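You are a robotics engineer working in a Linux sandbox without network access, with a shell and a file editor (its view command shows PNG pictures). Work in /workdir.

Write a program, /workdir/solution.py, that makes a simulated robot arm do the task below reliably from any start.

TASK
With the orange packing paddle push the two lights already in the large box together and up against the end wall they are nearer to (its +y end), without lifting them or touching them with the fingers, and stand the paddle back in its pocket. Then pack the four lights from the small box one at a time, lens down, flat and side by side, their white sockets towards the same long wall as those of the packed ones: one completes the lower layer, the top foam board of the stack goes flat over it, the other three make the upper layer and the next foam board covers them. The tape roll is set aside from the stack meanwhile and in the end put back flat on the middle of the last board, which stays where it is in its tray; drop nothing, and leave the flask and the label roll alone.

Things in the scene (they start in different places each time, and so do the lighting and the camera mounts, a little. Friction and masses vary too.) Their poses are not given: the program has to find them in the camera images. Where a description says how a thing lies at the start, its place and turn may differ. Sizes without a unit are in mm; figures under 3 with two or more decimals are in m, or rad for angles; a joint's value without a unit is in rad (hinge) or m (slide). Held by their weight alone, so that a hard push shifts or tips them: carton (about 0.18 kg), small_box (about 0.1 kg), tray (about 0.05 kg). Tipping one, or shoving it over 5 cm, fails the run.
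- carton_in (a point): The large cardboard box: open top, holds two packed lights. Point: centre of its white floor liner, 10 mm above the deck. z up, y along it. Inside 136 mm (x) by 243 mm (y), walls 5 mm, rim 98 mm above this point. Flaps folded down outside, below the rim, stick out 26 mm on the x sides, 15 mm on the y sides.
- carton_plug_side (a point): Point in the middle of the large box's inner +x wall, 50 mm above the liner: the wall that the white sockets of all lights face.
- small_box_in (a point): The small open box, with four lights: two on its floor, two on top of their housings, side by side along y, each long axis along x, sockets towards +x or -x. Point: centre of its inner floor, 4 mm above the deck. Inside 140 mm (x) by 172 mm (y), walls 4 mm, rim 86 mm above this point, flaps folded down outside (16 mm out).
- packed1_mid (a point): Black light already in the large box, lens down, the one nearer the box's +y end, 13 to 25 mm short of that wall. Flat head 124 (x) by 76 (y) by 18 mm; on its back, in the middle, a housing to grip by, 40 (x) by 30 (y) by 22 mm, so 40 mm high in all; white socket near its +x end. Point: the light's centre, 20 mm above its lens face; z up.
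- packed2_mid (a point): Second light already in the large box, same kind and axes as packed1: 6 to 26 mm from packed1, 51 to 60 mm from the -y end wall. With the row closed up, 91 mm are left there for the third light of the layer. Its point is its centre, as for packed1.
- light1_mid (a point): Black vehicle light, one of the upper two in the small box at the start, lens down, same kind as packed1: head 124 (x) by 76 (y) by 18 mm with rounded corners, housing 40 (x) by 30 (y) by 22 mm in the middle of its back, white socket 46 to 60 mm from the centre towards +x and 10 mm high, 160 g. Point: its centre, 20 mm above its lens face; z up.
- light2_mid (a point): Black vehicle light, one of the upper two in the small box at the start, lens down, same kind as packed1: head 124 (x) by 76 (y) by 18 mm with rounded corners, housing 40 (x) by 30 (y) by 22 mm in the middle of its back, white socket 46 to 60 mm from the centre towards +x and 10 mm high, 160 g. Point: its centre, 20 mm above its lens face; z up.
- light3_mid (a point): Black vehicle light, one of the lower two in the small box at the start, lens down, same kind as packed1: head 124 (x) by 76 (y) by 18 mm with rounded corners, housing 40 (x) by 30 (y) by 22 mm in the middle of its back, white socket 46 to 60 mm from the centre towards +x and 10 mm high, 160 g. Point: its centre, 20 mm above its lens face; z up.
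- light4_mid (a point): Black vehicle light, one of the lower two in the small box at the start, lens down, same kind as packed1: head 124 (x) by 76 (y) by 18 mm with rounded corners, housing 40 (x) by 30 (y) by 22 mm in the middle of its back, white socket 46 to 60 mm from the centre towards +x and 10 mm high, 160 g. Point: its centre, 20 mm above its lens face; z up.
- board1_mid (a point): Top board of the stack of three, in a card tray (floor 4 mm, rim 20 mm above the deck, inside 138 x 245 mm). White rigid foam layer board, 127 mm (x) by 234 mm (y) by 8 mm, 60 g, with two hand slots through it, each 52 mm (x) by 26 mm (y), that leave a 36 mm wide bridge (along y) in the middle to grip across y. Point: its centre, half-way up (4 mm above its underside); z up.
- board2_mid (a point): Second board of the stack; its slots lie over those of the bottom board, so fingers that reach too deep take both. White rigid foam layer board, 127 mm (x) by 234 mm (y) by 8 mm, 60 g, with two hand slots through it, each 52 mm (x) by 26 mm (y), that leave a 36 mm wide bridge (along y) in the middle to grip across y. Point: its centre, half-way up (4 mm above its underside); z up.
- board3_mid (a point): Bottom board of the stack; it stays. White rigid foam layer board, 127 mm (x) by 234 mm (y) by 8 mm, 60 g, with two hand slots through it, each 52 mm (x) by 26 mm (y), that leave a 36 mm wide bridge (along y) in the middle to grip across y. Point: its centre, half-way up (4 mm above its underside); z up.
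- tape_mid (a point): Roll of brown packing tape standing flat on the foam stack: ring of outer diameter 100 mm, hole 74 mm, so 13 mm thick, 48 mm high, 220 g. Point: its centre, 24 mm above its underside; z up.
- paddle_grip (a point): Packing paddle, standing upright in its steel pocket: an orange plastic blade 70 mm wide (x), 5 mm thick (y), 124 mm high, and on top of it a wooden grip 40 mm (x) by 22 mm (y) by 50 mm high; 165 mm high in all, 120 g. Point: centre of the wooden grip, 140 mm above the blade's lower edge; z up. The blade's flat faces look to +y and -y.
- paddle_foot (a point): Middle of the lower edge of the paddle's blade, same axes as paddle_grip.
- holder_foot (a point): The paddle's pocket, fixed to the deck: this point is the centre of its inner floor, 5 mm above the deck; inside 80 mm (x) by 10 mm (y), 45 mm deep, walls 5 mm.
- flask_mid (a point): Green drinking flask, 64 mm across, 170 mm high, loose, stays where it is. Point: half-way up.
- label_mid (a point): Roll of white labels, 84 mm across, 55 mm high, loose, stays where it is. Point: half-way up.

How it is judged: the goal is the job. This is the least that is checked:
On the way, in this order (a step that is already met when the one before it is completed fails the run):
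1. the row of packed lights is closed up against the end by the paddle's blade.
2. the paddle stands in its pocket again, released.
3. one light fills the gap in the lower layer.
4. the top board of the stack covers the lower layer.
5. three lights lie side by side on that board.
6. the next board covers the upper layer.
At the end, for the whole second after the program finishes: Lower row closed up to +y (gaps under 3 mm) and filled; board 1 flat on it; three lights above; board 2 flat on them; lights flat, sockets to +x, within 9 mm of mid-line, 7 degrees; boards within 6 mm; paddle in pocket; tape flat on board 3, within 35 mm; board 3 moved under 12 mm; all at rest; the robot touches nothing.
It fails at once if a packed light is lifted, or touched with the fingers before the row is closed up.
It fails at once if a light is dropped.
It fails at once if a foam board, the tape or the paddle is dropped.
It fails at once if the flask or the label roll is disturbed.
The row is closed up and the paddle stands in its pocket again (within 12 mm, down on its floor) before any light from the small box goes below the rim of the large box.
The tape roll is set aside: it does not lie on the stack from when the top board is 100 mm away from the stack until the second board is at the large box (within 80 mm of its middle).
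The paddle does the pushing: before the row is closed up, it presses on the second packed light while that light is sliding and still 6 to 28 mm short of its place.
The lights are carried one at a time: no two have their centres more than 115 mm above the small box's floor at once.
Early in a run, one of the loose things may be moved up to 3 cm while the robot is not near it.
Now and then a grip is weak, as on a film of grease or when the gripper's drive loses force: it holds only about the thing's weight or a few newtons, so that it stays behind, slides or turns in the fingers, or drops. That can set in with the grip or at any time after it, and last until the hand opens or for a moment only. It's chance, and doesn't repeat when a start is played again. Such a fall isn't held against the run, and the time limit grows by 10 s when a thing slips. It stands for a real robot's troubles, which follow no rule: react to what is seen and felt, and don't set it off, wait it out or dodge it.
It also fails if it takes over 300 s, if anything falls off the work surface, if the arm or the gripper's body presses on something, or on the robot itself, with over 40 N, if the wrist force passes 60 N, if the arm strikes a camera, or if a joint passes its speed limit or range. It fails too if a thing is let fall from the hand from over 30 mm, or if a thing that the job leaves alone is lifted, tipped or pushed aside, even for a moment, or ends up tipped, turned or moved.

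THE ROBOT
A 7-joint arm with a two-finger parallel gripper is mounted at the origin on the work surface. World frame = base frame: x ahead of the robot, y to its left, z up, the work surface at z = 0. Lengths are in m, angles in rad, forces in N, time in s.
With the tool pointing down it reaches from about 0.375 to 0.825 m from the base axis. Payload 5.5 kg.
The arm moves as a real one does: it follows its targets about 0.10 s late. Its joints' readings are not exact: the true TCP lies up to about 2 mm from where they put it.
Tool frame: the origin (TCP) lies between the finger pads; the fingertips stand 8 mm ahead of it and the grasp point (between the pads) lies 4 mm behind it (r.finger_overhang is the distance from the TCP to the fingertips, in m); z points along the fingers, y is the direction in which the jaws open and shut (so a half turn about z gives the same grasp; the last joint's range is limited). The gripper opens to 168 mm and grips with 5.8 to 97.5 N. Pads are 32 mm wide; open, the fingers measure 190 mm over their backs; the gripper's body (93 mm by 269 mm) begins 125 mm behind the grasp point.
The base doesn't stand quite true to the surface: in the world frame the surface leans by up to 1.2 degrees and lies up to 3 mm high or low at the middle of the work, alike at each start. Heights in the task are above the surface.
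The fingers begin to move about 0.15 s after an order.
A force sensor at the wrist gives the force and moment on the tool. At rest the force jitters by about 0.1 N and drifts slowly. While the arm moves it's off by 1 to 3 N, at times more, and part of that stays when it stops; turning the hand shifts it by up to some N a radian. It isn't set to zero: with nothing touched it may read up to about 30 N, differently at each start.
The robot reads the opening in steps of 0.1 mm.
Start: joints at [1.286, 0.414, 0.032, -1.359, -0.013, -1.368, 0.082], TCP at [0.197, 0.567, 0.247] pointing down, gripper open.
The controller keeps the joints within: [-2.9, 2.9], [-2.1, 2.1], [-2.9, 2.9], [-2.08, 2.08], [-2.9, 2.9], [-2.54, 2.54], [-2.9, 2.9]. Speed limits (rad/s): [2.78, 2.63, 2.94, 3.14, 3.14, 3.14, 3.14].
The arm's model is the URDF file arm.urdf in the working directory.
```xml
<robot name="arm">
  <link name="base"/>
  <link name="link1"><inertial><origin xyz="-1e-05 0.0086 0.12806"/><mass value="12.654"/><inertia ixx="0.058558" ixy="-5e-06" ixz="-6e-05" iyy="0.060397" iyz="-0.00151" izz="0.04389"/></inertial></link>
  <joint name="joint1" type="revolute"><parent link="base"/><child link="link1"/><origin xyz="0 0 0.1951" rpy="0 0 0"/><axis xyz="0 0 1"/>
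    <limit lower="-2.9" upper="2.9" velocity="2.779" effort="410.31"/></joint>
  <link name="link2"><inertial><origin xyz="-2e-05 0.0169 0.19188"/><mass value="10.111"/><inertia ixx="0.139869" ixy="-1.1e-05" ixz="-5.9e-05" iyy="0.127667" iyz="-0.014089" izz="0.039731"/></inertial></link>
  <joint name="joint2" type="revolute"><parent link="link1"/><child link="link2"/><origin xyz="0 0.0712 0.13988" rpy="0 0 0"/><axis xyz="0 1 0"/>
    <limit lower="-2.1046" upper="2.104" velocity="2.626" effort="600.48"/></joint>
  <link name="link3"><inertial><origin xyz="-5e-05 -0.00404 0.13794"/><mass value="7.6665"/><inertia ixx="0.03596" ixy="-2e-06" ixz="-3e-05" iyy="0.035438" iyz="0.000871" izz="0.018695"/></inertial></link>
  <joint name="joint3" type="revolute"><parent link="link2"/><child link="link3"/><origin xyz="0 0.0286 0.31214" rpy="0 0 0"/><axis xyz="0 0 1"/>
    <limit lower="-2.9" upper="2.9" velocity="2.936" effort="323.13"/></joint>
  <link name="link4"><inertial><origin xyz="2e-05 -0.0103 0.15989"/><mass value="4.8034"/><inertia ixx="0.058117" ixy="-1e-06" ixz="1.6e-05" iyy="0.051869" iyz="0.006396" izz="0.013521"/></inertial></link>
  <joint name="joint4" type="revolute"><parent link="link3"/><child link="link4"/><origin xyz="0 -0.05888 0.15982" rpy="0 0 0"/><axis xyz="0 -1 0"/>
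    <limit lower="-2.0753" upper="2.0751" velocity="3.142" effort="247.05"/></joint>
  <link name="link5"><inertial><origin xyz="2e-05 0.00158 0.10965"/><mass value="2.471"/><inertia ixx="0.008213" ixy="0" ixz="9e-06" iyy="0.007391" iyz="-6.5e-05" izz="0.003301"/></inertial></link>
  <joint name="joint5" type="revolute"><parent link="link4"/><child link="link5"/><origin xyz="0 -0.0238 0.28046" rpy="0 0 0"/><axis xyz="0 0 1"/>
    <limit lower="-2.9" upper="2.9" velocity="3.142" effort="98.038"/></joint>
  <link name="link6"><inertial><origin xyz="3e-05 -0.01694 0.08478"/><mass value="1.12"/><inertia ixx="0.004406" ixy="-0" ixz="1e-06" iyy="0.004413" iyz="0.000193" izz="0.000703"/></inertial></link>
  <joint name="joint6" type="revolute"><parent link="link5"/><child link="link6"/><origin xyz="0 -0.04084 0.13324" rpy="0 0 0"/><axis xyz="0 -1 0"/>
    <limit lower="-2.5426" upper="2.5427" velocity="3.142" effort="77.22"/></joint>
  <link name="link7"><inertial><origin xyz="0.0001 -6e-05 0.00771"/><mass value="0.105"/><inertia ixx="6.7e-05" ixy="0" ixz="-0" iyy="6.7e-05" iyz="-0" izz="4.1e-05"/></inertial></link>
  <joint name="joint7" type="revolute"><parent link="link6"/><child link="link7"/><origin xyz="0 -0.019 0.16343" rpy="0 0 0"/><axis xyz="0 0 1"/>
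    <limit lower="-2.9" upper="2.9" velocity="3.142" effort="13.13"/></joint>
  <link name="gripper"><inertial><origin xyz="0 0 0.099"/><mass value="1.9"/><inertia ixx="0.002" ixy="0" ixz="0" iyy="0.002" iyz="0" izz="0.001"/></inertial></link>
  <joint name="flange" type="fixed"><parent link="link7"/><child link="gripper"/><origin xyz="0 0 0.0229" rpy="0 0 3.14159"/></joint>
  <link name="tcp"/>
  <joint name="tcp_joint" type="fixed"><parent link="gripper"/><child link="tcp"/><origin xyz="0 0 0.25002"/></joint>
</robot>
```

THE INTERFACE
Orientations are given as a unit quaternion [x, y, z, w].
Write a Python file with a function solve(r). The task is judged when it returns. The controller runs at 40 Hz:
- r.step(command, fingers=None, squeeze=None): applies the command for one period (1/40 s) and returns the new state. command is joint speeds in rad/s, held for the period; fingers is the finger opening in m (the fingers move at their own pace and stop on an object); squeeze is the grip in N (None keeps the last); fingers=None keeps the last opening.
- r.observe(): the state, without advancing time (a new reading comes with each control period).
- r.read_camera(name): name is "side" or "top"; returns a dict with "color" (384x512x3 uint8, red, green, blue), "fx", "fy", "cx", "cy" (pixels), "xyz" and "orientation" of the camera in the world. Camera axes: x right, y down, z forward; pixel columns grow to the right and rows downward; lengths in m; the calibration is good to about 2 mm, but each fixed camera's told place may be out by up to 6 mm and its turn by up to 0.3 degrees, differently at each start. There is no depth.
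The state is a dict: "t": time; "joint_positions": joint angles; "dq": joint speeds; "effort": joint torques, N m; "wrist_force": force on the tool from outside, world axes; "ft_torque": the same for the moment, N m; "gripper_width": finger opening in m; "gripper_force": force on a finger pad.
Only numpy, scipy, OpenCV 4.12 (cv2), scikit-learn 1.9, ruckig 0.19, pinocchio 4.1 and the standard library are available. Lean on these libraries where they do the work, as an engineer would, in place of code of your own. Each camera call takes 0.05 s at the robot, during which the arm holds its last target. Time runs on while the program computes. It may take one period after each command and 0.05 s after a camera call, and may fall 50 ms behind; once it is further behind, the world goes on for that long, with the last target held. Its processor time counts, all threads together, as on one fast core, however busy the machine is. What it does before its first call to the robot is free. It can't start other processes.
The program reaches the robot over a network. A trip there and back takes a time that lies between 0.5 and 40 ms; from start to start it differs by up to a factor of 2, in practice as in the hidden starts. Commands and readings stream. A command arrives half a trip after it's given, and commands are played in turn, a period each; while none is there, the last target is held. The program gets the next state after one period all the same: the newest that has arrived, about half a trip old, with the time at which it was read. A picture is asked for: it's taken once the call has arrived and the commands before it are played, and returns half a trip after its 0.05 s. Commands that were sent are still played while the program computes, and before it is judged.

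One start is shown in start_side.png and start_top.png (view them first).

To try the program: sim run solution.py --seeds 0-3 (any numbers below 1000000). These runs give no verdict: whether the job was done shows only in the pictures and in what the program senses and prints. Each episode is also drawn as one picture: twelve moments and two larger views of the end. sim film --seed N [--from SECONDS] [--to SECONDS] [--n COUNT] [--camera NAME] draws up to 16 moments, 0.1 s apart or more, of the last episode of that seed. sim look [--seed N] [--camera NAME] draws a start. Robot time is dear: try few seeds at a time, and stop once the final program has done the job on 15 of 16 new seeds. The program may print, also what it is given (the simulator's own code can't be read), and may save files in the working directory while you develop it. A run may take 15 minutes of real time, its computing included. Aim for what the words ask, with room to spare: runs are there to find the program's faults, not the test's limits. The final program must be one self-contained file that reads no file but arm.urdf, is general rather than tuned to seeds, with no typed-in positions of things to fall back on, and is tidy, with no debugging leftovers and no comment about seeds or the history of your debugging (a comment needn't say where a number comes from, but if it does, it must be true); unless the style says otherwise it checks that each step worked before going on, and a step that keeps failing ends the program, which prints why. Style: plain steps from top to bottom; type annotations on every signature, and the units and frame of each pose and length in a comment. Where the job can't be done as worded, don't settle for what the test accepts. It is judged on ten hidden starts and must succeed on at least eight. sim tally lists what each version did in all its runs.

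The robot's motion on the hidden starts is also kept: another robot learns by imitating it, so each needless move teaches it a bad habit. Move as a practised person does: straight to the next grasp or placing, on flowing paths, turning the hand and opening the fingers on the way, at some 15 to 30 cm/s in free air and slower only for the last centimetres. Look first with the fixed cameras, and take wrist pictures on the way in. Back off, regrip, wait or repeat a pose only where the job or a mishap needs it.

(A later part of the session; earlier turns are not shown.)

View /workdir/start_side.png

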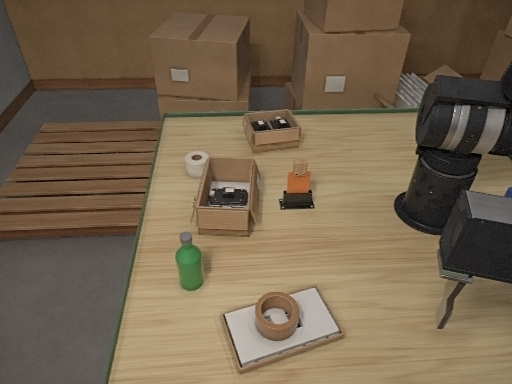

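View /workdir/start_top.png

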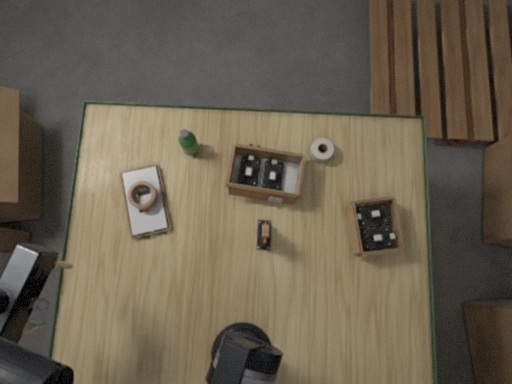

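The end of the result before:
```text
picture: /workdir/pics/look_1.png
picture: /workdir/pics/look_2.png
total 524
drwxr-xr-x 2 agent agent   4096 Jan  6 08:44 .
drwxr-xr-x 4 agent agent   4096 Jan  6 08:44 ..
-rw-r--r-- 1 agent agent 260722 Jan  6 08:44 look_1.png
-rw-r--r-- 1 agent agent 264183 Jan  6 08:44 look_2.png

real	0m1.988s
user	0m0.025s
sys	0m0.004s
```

```bash
cd /workdir; for s in 0 1 2 3 4 5 6 7 8 9 10 11; do for c in top side; do sim look --seed $s --camera $c >/dev/null; cp pics/look_$s.png dev/look_${s}_$c.png; done; done; python -c "
import cv2,numpy as np
for c in ('top','side'):
    ims=[cv2.imread(f'dev/look_{s}_{c}.png') for s in range(12)]
    print(ims[0].shape)
    cv2.imwrite(f'dev/m_{c}.png',np.vstack([np.hstack(ims[i*4:i*4+4]) for i in range(3)]))
"
```

View /workdir/dev/m_top.png

View /workdir/dev/m_side.png

```text
cp: cannot stat 'pics/look_0.png': No such file or directory
cp: cannot stat 'pics/look_0.png': No such file or directory
[ WARN:0@0.008] global loadsave.cpp:275 findDecoder imread_('dev/look_0_top.png'): can't open/read file: check file path/integrity
Traceback (most recent call last):
  File "<string>", line 5, in <module>
    print(ims[0].shape)
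          ^^^^^^^^^^^^
AttributeError: 'NoneType' object has no attribute 'shape'
```

```text
The path /workdir/dev/m_top.png does not exist. Please provide a valid path.
```

```text
The path /workdir/dev/m_side.png does not exist. Please provide a valid path.
```

```bash
cd /workdir; ls pics; sim look --seed 0 --camera top; for s in 12; do for c in top side; do sim look --seed $s --camera $c >/dev/null; cp pics/look_$s.png dev/look_${s}_$c.png; done; done; python -c "
import cv2,numpy as np
for c in ('top','side'):
    ims=[cv2.imread(f'dev/look_{s}_{c}.png') for s in range(1,13)]
    print(ims[0].shape)
    cv2.imwrite(f'dev/m_{c}.png',np.vstack([np.hstack(ims[i*4:i*4+4]) for i in range(3)]))
"
```

View /workdir/dev/m_top.png

View /workdir/dev/m_side.png

```text
look_1.png
look_10.png
look_11.png
look_12.png
look_13.png
look_14.png
look_15.png
look_16.png
look_17.png
look_18.png
look_19.png
look_2.png
look_20.png
look_21.png
look_22.png
look_23.png
look_24.png
look_25.png
look_26.png
look_3.png
look_4.png
look_5.png
look_6.png
look_7.png
look_8.png
look_9.png
picture: /workdir/pics/look_27.png
(384, 512, 3)
(384, 512, 3)
```

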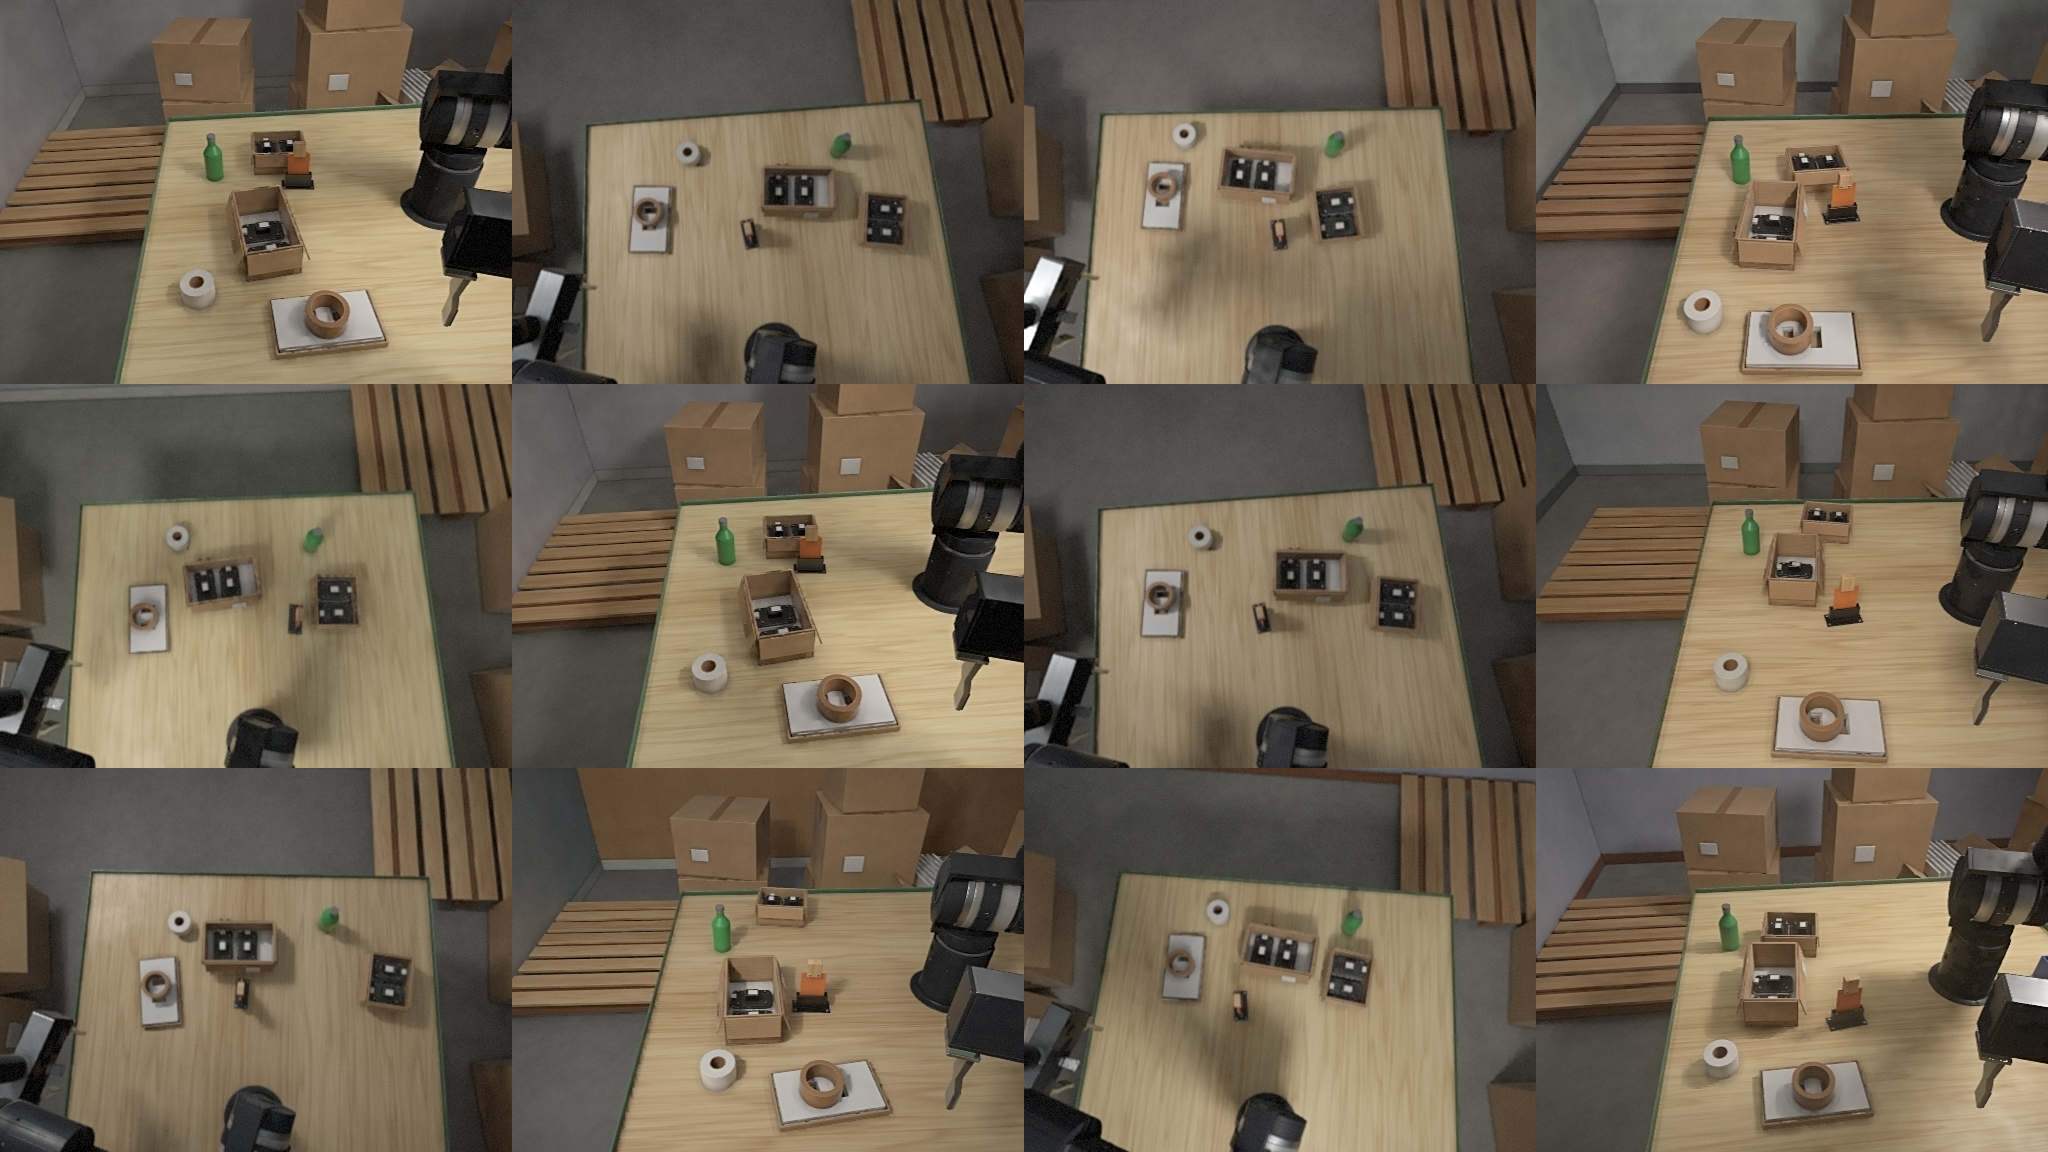

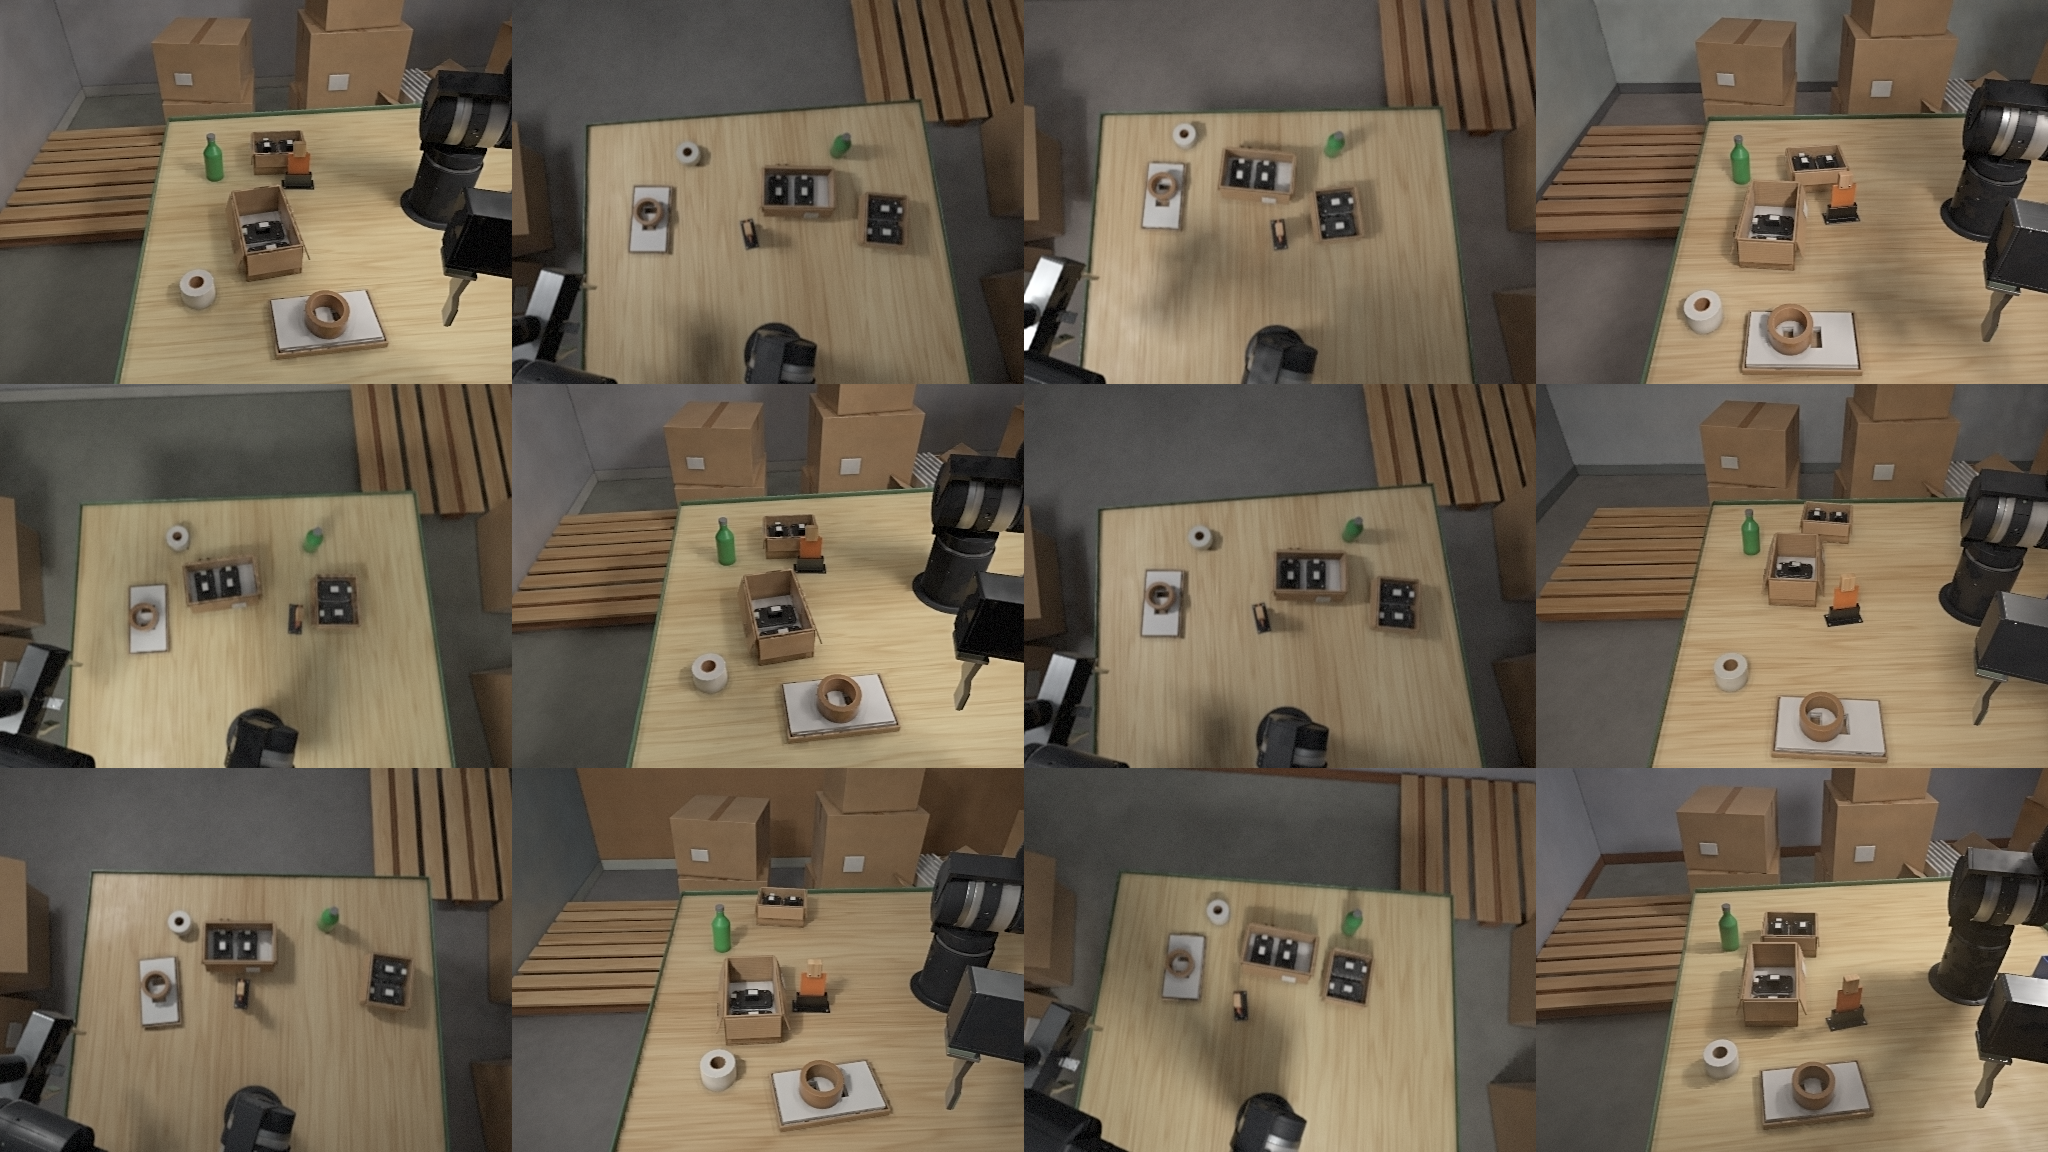

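```bash
cd /workdir; mkdir -p dev/cap; cat > dev/cap.py <<'E'
import numpy as np, pickle, os, time
def solve(r):
    s=r.observe()
    out={'state':s,'top':[], 'side':[]}
    for i in range(3):
        for c in ('top','side'):
            out[c].append(r.read_camera(c))
    n=len(os.listdir('/workdir/dev/cap'))
    pickle.dump(out,open(f'/workdir/dev/cap/{time.time():.3f}.pkl','wb'))
    for c in ('top','side'):
        print(c,{k:v for k,v in out[c][0].items() if k!='color'})
    print(s, r.observe()['t'], [a for a in dir(r) if not a.startswith('_')], os.getcwd())
E
time sim run dev/cap.py --seeds 0-1; ls dev/cap
```

```text
seed 0: ran (1.61 s)
  peaks (forces smoothed over 0.04 s; joint_speed as a share of its limit): {'wrist_N': 0.09, 'joint_speed': 0.0}
  printed:
    top {'fx': 393.272887388904, 'fy': 393.272887388904, 'cx': 249.58117464577282, 'cy': 190.24339029265565, 'xyz': array([0.28053385, 0.00396758, 1.44002909]), 'orientation': array([-0.69538491,  0.71082654, -0.07528767,  0.07414325])}
    side {'fx': 397.1745422023159, 'fy': 397.1745422023159, 'cx': 257.8443453307409, 'cy': 193.47387684918908, 'xyz': array([0.6303624 , 0.89224012, 0.82141408]), 'orientation': array([ 0.01703465,  0.90064426, -0.43364888, -0.02232453])}
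    {'t': 0.0, 'joint_positions': array([ 1.28549181,  0.41454977,  0.03218015, -1.35974641, -0.01312249,
           -1.36843969,  0.0815272 ]), 'dq': array([-0.00107287, -0.00045564, -0.00078566,  0.00040905,  0.00024149,
            0.00055239,  0.00038223]), 'effort': array([-6.62801639e-01, -8.87351267e+01, -3.80985859e+00,  3.54223402e+01,
           -2.23342636e+00,  2.65117071e-02,  1.62484428e-02]), 'wrist_force': array([  9.49427728,  18.33810684, -30.72207587]), 'ft_torque': array([ 0.45435364, -0.56707261, -0.19917302]), 'gripper_force': 0.0, 'gripper_width': 0.167634} 0.3083 ['MotionError', 'finger_overhang', 'observe', 'read_camera', 'step'] /workdir
seed 1: ran (1.61 s)
  peaks (forces smoothed over 0.04 s; joint_speed as a share of its limit): {'wrist_N': 0.09, 'joint_speed': 0.0}
  printed:
    top {'fx': 393.272887388904, 'fy': 393.272887388904, 'cx': 249.58117464577282, 'cy': 190.24339029265565, 'xyz': array([0.26321697, 0.0145697 , 1.46122953]), 'orientation': array([-0.68974463,  0.71582443, -0.07550463,  0.07840141])}
    side {'fx': 397.1745422023159, 'fy': 397.1745422023159, 'cx': 257.8443453307409, 'cy': 193.47387684918908, 'xyz': array([0.63005809, 0.9065892 , 0.83581566]), 'orientation': array([ 0.03841842,  0.90161081, -0.43062064, -0.01370531])}
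    {'t': 0.0, 'joint_positions': array([ 1.28550926,  0.41456577,  0.03215582, -1.35976379, -0.01311756,
           -1.36839353,  0.0814927 ]), 'dq': array([-9.29109438e-04, -9.05357811e-05,  1.09000270e-03,  1.25954113e-03,
            3.64895900e-04, -1.93848899e-04,  6.63888145e-04]), 'effort': array([-6.60430542e-01, -8.87174835e+01, -3.80137685e+00,  3.54433425e+01,
           -2.21771001e+00,  3.32879392e-02,  1.59721974e-02]), 'wrist_force': array([  2.75574177, -17.4180081 ,  -7.92036936]), 'ft_torque': array([-0.19435996,  0.05811128, -0.20489129]), 'gripper_force': 0.0, 'gripper_width': 0.167634} 0.3083 ['MotionError', 'finger_overhang', 'observe', 'read_camera', 'step'] /workdir
2 run
1799225126.944.pkl
1799225127.146.pkl

real	0m3.143s
user	0m0.027s
sys	0m0.000s
```

```bash
cd /workdir; rm dev/cap/*; sed -i '/print/d;/for c in (.top.,.side.):$/{x;s/^/x/;/xx/{x;d};x}' dev/cap.py; cat dev/cap.py; sim run dev/cap.py --seeds 0-23 | grep -c ran; cd dev/cap; i=0; for f in $(ls | sort); do mv $f s$i.pk; i=$((i+1)); done; ls; cd ..; python -c "
import cv2,numpy as np,pickle
D=[pickle.load(open(f'cap/s{i}.pk','rb')) for i in range(24)]
for d in D: print(d['top'][0]['xyz'].round(3), d['side'][0]['xyz'].round(3), np.std(d['top'][0]['color'].astype(float)-d['top'][1]['color'])/1.41,np.std(d['side'][0]['color'].astype(float)-d['side'][1]['color'])/1.41)
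cv2.imwrite('m_top.png',np.vstack([np.hstack([d['top'][0]['color'][90:320,70:470,::-1] for d in D[i*4:i*4+4]]) for i in range(6)]))
cv2.imwrite('m_side.png',np.vstack([np.hstack([d['side'][0]['color'][80:384,110:420,::-1] for d in D[i*6:i*6+6]]) for i in range(4)]))
"
```

View /workdir/dev/m_top.png

View /workdir/dev/m_side.png

```text
import numpy as np, pickle, os, time
def solve(r):
    s=r.observe()
    out={'state':s,'top':[], 'side':[]}
    for i in range(3):
        for c in ('top','side'):
            out[c].append(r.read_camera(c))
    n=len(os.listdir('/workdir/dev/cap'))
    pickle.dump(out,open(f'/workdir/dev/cap/{time.time():.3f}.pkl','wb'))
24
s0.pk
s1.pk
s10.pk
s11.pk
s12.pk
s13.pk
s14.pk
s15.pk
s16.pk
s17.pk
s18.pk
s19.pk
s2.pk
s20.pk
s21.pk
s22.pk
s23.pk
s3.pk
s4.pk
s5.pk
s6.pk
s7.pk
s8.pk
s9.pk
[0.263 0.015 1.461] [0.63  0.907 0.836] 2.4021734992167323 1.920602038686306
[0.281 0.004 1.44 ] [0.63  0.892 0.821] 2.381154824655912 1.7286206642025088
[0.288 0.015 1.467] [0.61  0.916 0.822] 2.5065285889874915 1.8021651003798411
[0.275 0.032 1.466] [0.627 0.911 0.858] 2.6567531737572456 1.725129257342276
[2.640e-01 1.000e-03 1.465e+00] [0.646 0.879 0.85 ] 2.417934141838744 1.7927018522927267
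[0.273 0.026 1.452] [0.613 0.903 0.841] 2.558960087367482 1.832616745967114
[0.26  0.005 1.445] [0.612 0.888 0.842] 2.3803836422888325 1.8167087060566836
[0.3   0.    1.454] [0.631 0.893 0.835] 2.24295634512967 2.002923156918879
[0.274 0.014 1.466] [0.644 0.909 0.844] 2.5844319993443365 1.649876087789866
[0.295 0.023 1.457] [0.645 0.894 0.86 ] 2.513554737448516 1.8223190606315622
[0.3   0.005 1.471] [0.648 0.911 0.86 ] 2.4481942249970117 1.8213637877430882
[0.27  0.006 1.472] [0.637 0.89  0.864] 2.3713640278674566 1.9370724448863479
[0.283 0.021 1.454] [0.614 0.911 0.854] 2.484998753443215 2.0238070965470256
[0.298 0.012 1.468] [0.617 0.899 0.852] 2.531012343325275 1.7830949809345393
[0.294 0.014 1.458] [0.622 0.889 0.839] 2.470867209850764 1.9707433285336782
[0.271 0.019 1.466] [0.625 0.904 0.852] 2.2905065998396963 1.9896550466330354
[ 0.274 -0.008  1.463] [0.648 0.881 0.827] 2.394266700272028 2.0551905765980325
[0.301 0.026 1.451] [0.626 0.884 0.825] 2.373646802697014 1.8201645305995933
[ 0.284 -0.003  1.464] [0.619 0.902 0.855] 2.503231208886321 1.9868459121641466
[0.297 0.007 1.46 ] [0.629 0.892 0.846] 2.5146995249632087 2.0938848312784875
[0.296 0.031 1.467] [0.619 0.882 0.832] 2.562579209051508 2.0744782138165565
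[0.295 0.031 1.451] [0.623 0.906 0.839] 2.42937848375791 1.899806048731358
[0.286 0.018 1.474] [0.615 0.888 0.851] 2.525037808549355 2.0707154587097283
[0.268 0.002 1.438] [0.627 0.893 0.843] 2.432988428229902 1.7386647185690252
```

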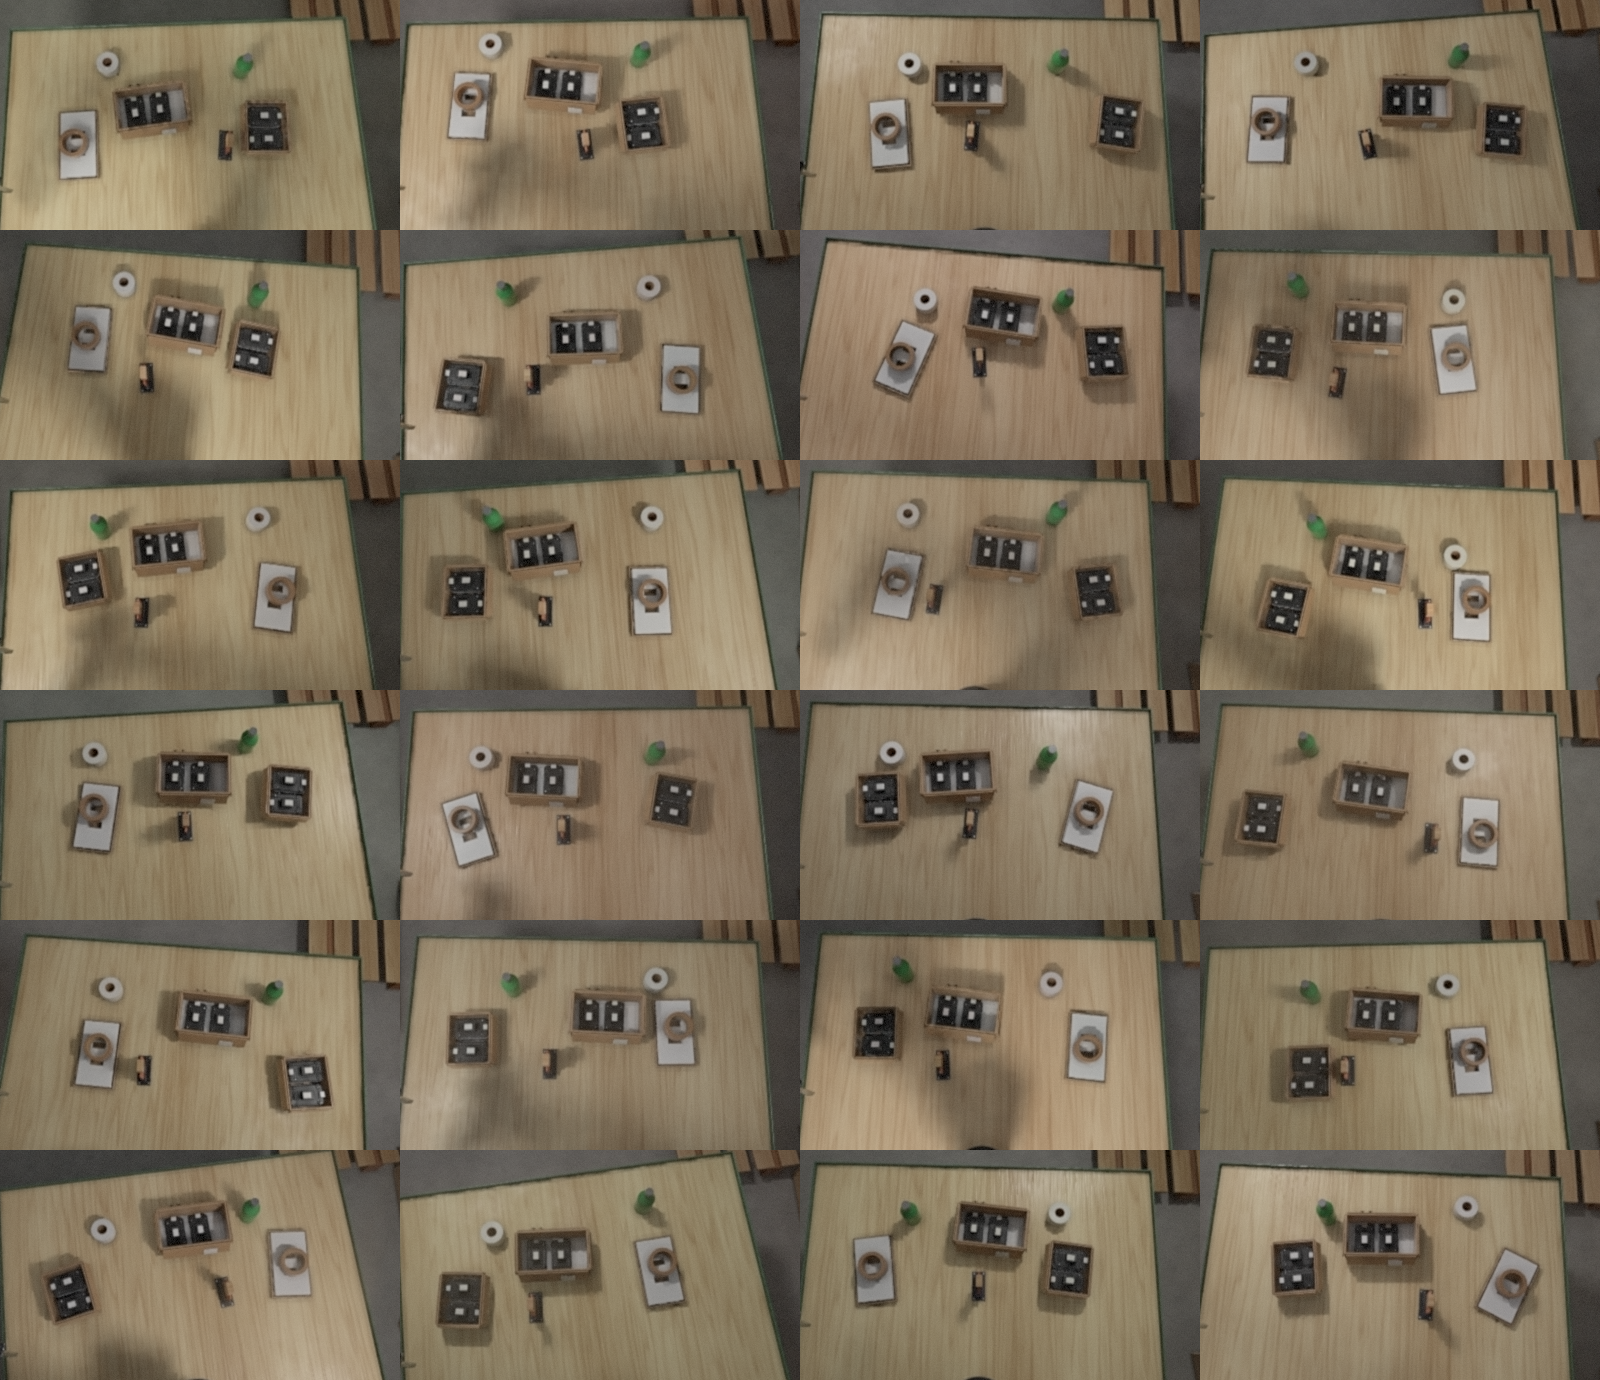

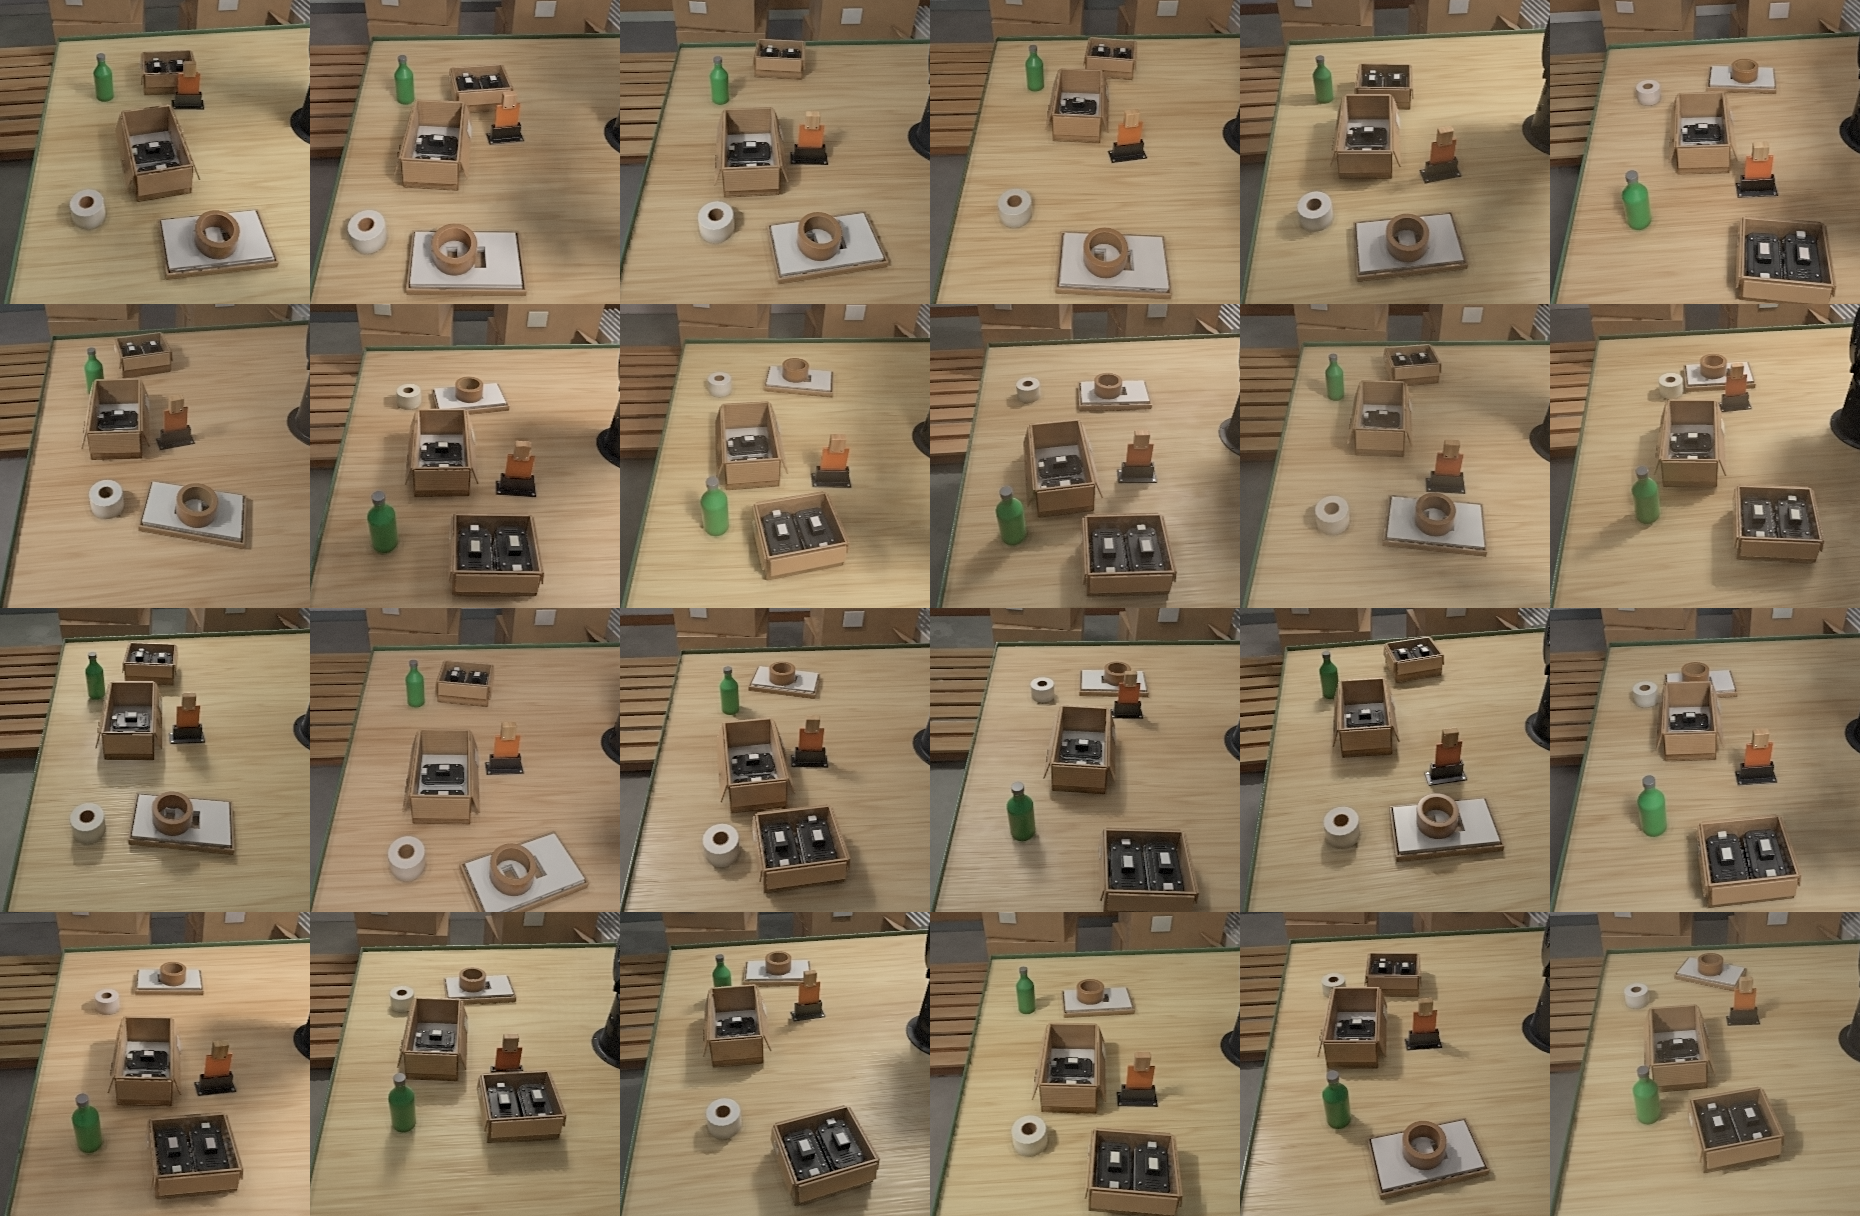

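```bash
cd /workdir; cat > dev/kin.py <<'E'
import numpy as np, pinocchio as pin, ruckig
from scipy.spatial.transform import Rotation as Rot
M=pin.buildModelFromUrdf('/workdir/arm.urdf'); D=M.createData(); F=M.getFrameId('tcp')
DT=1/40
def fk(q):
    pin.framesForwardKinematics(M,D,q); return D.oMf[F].copy()
def Rt(yaw): return Rot.from_euler('z',yaw).as_matrix()@np.diag([1.,-1,-1])
def yaw_of(R): return np.arctan2(R[1,0],R[0,0])
def ik(q,p,yaw,n=3):
    q=q.copy(); R=Rt(yaw)
    for i in range(n):
        T=fk(q); e=np.r_[p-T.translation,pin.log3(R@T.rotation.T)]
        J=pin.computeFrameJacobian(M,D,q,F,pin.LOCAL_WORLD_ALIGNED); J[:,2]=0
        q+=np.linalg.lstsq(J,e,rcond=1e-6)[0]
    return q
class A:
    def __init__(s,r):
        s.r=r; s.s=r.observe(); s.q=s.s['joint_positions'].copy(); T=fk(s.q); s.p=np.r_[T.translation,yaw_of(T.rotation)%(2*np.pi)]; s.log=[]; s.pics=[]
    def to(s,p,**k):
        q=ik(s.q,p[:3],p[3]); s.s=s.r.step((q-s.q)/DT,**k); s.q=q; s.p=np.array(p); s.log.append((s.p,s.q,s.s))
    def move(s,p,v=0.25,**k):
        p=np.array(p,float); p0=s.p.copy(); T=max(0.4,1.9*np.linalg.norm((p-p0)*[1,1,1,.15])/v/1.3); n=int(T/DT)
        for i in range(1,n+1):
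            t=i/n; s.to(p0+(p-p0)*(10*t**3-15*t**4+6*t**5),**k)
    def wait(s,t,**k):
        for i in range(int(t/DT)): s.to(s.p,**k)
    def snap(s):
        s.pics.append(dict(s=s.s,p=s.p,top=s.r.read_camera('top'),side=s.r.read_camera('side')))
    def touch(s,v=0.015,th=4):
        s.wait(.3); f0=s.s['wrist_force'][2]
        while s.s['wrist_force'][2]-f0<th and s.p[2]>-0.015: s.to(s.p-[0,0,v*DT,0])
        s.wait(.3); print('touch',fk(s.s['joint_positions']).translation.round(5),s.p.round(4),round(s.s['wrist_force'][2]-f0,2))
E
cd dev; python -c "
from kin import *
import pickle
q0=np.array([1.286, 0.414, 0.032, -1.359, -0.013, -1.368, 0.082]); print(fk(q0), yaw_of(fk(q0).rotation))
for z in (0.02,0.15,0.3):
  for r in (0.33,0.36,0.4,0.45,0.6,0.8,0.83):
    q=q0.copy();q[0]=0; print(z,r,ik(q,np.array([r,0,z]),np.pi,30).round(2))
d=pickle.load(open('cap/s1.pk','rb'))['top'][0]
R=Rot.from_quat(d['orientation']).as_matrix()
for n,uv,z in (('tray',(471,104),.03),('carton',(565,82),.1),('paddle',(586,142),.1),('small',(644,124),.09),('flask',(640,55),.1),('label',(490,44),.05),('corner',(412,18),0),('corner',(750,14),0)):
    u,v=uv[0]-400+70,uv[1]+90; ray=R@[(u-d['cx'])/d['fx'],(v-d['cy'])/d['fy'],1]; print(n,(d['xyz']+ray*(z-d['xyz'][2])/ray[2]).round(3))
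"
```

```text
  R =
    0.328663     0.944447  6.87282e-05
    0.944447    -0.328663   0.00080664
 0.000784418 -0.000200202           -1
  p = 0.196912 0.567136 0.246647
 1.2359090486189988
0.02 0.33 [ 0.1   0.19  0.03 -2.35 -0.01 -0.6   3.28]
0.02 0.36 [ 0.09  0.24  0.03 -2.28 -0.01 -0.62  3.27]
0.02 0.4 [ 0.08  0.31  0.03 -2.18 -0.02 -0.66  3.26]
0.02 0.45 [ 0.07  0.38  0.03 -2.05 -0.02 -0.7   3.25]
0.02 0.6 [ 0.05  0.62  0.03 -1.63 -0.02 -0.89  3.23]
0.02 0.8 [ 0.04  1.02  0.03 -0.86 -0.03 -1.27  3.21]
0.02 0.83 [ 0.04  1.11  0.03 -0.67 -0.03 -1.36  3.2 ]
0.15 0.33 [ 0.1  -0.06  0.03 -2.19  0.   -1.01  3.27]
0.15 0.36 [ 0.09  0.01  0.03 -2.12 -0.   -1.01  3.26]
0.15 0.4 [ 0.08  0.09  0.03 -2.04 -0.   -1.01  3.25]
0.15 0.45 [ 0.07  0.19  0.03 -1.92 -0.01 -1.03  3.24]
0.15 0.6 [ 0.05  0.48  0.03 -1.51 -0.02 -1.16  3.23]
0.15 0.8 [ 0.04  0.95  0.03 -0.67 -0.03 -1.52  3.2 ]
0.15 0.83 [ 0.04  1.07  0.03 -0.43 -0.03 -1.64  3.2 ]
0.3 0.33 [ 0.09 -0.18  0.03 -1.9   0.01 -1.42  3.26]
0.3 0.36 [ 0.08 -0.11  0.03 -1.85  0.   -1.41  3.26]
0.3 0.4 [ 0.07 -0.03  0.03 -1.77  0.   -1.4   3.25]
0.3 0.45 [ 0.07  0.08  0.03 -1.66 -0.   -1.4   3.24]
0.3 0.6 [ 0.05  0.4   0.03 -1.25 -0.01 -1.49  3.22]
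0.3 0.8 [ 6.4000e+00  4.5250e+01  3.0000e-02  1.2025e+02 -5.0600e+00 -5.9990e+01
  2.3260e+01]
0.3 0.83 [  0.05  -5.29   0.03 -12.83  -0.03   4.4    3.2 ]
tray [0.578 0.396 0.03 ]
carton [0.635 0.048 0.1  ]
paddle [ 0.423 -0.02   0.1  ]
small [ 0.482 -0.223  0.09 ]
flask [ 0.729 -0.221  0.1  ]
label [0.801 0.328 0.05 ]
corner [0.934 0.648 0.   ]
corner [ 0.922 -0.679  0.   ]
```

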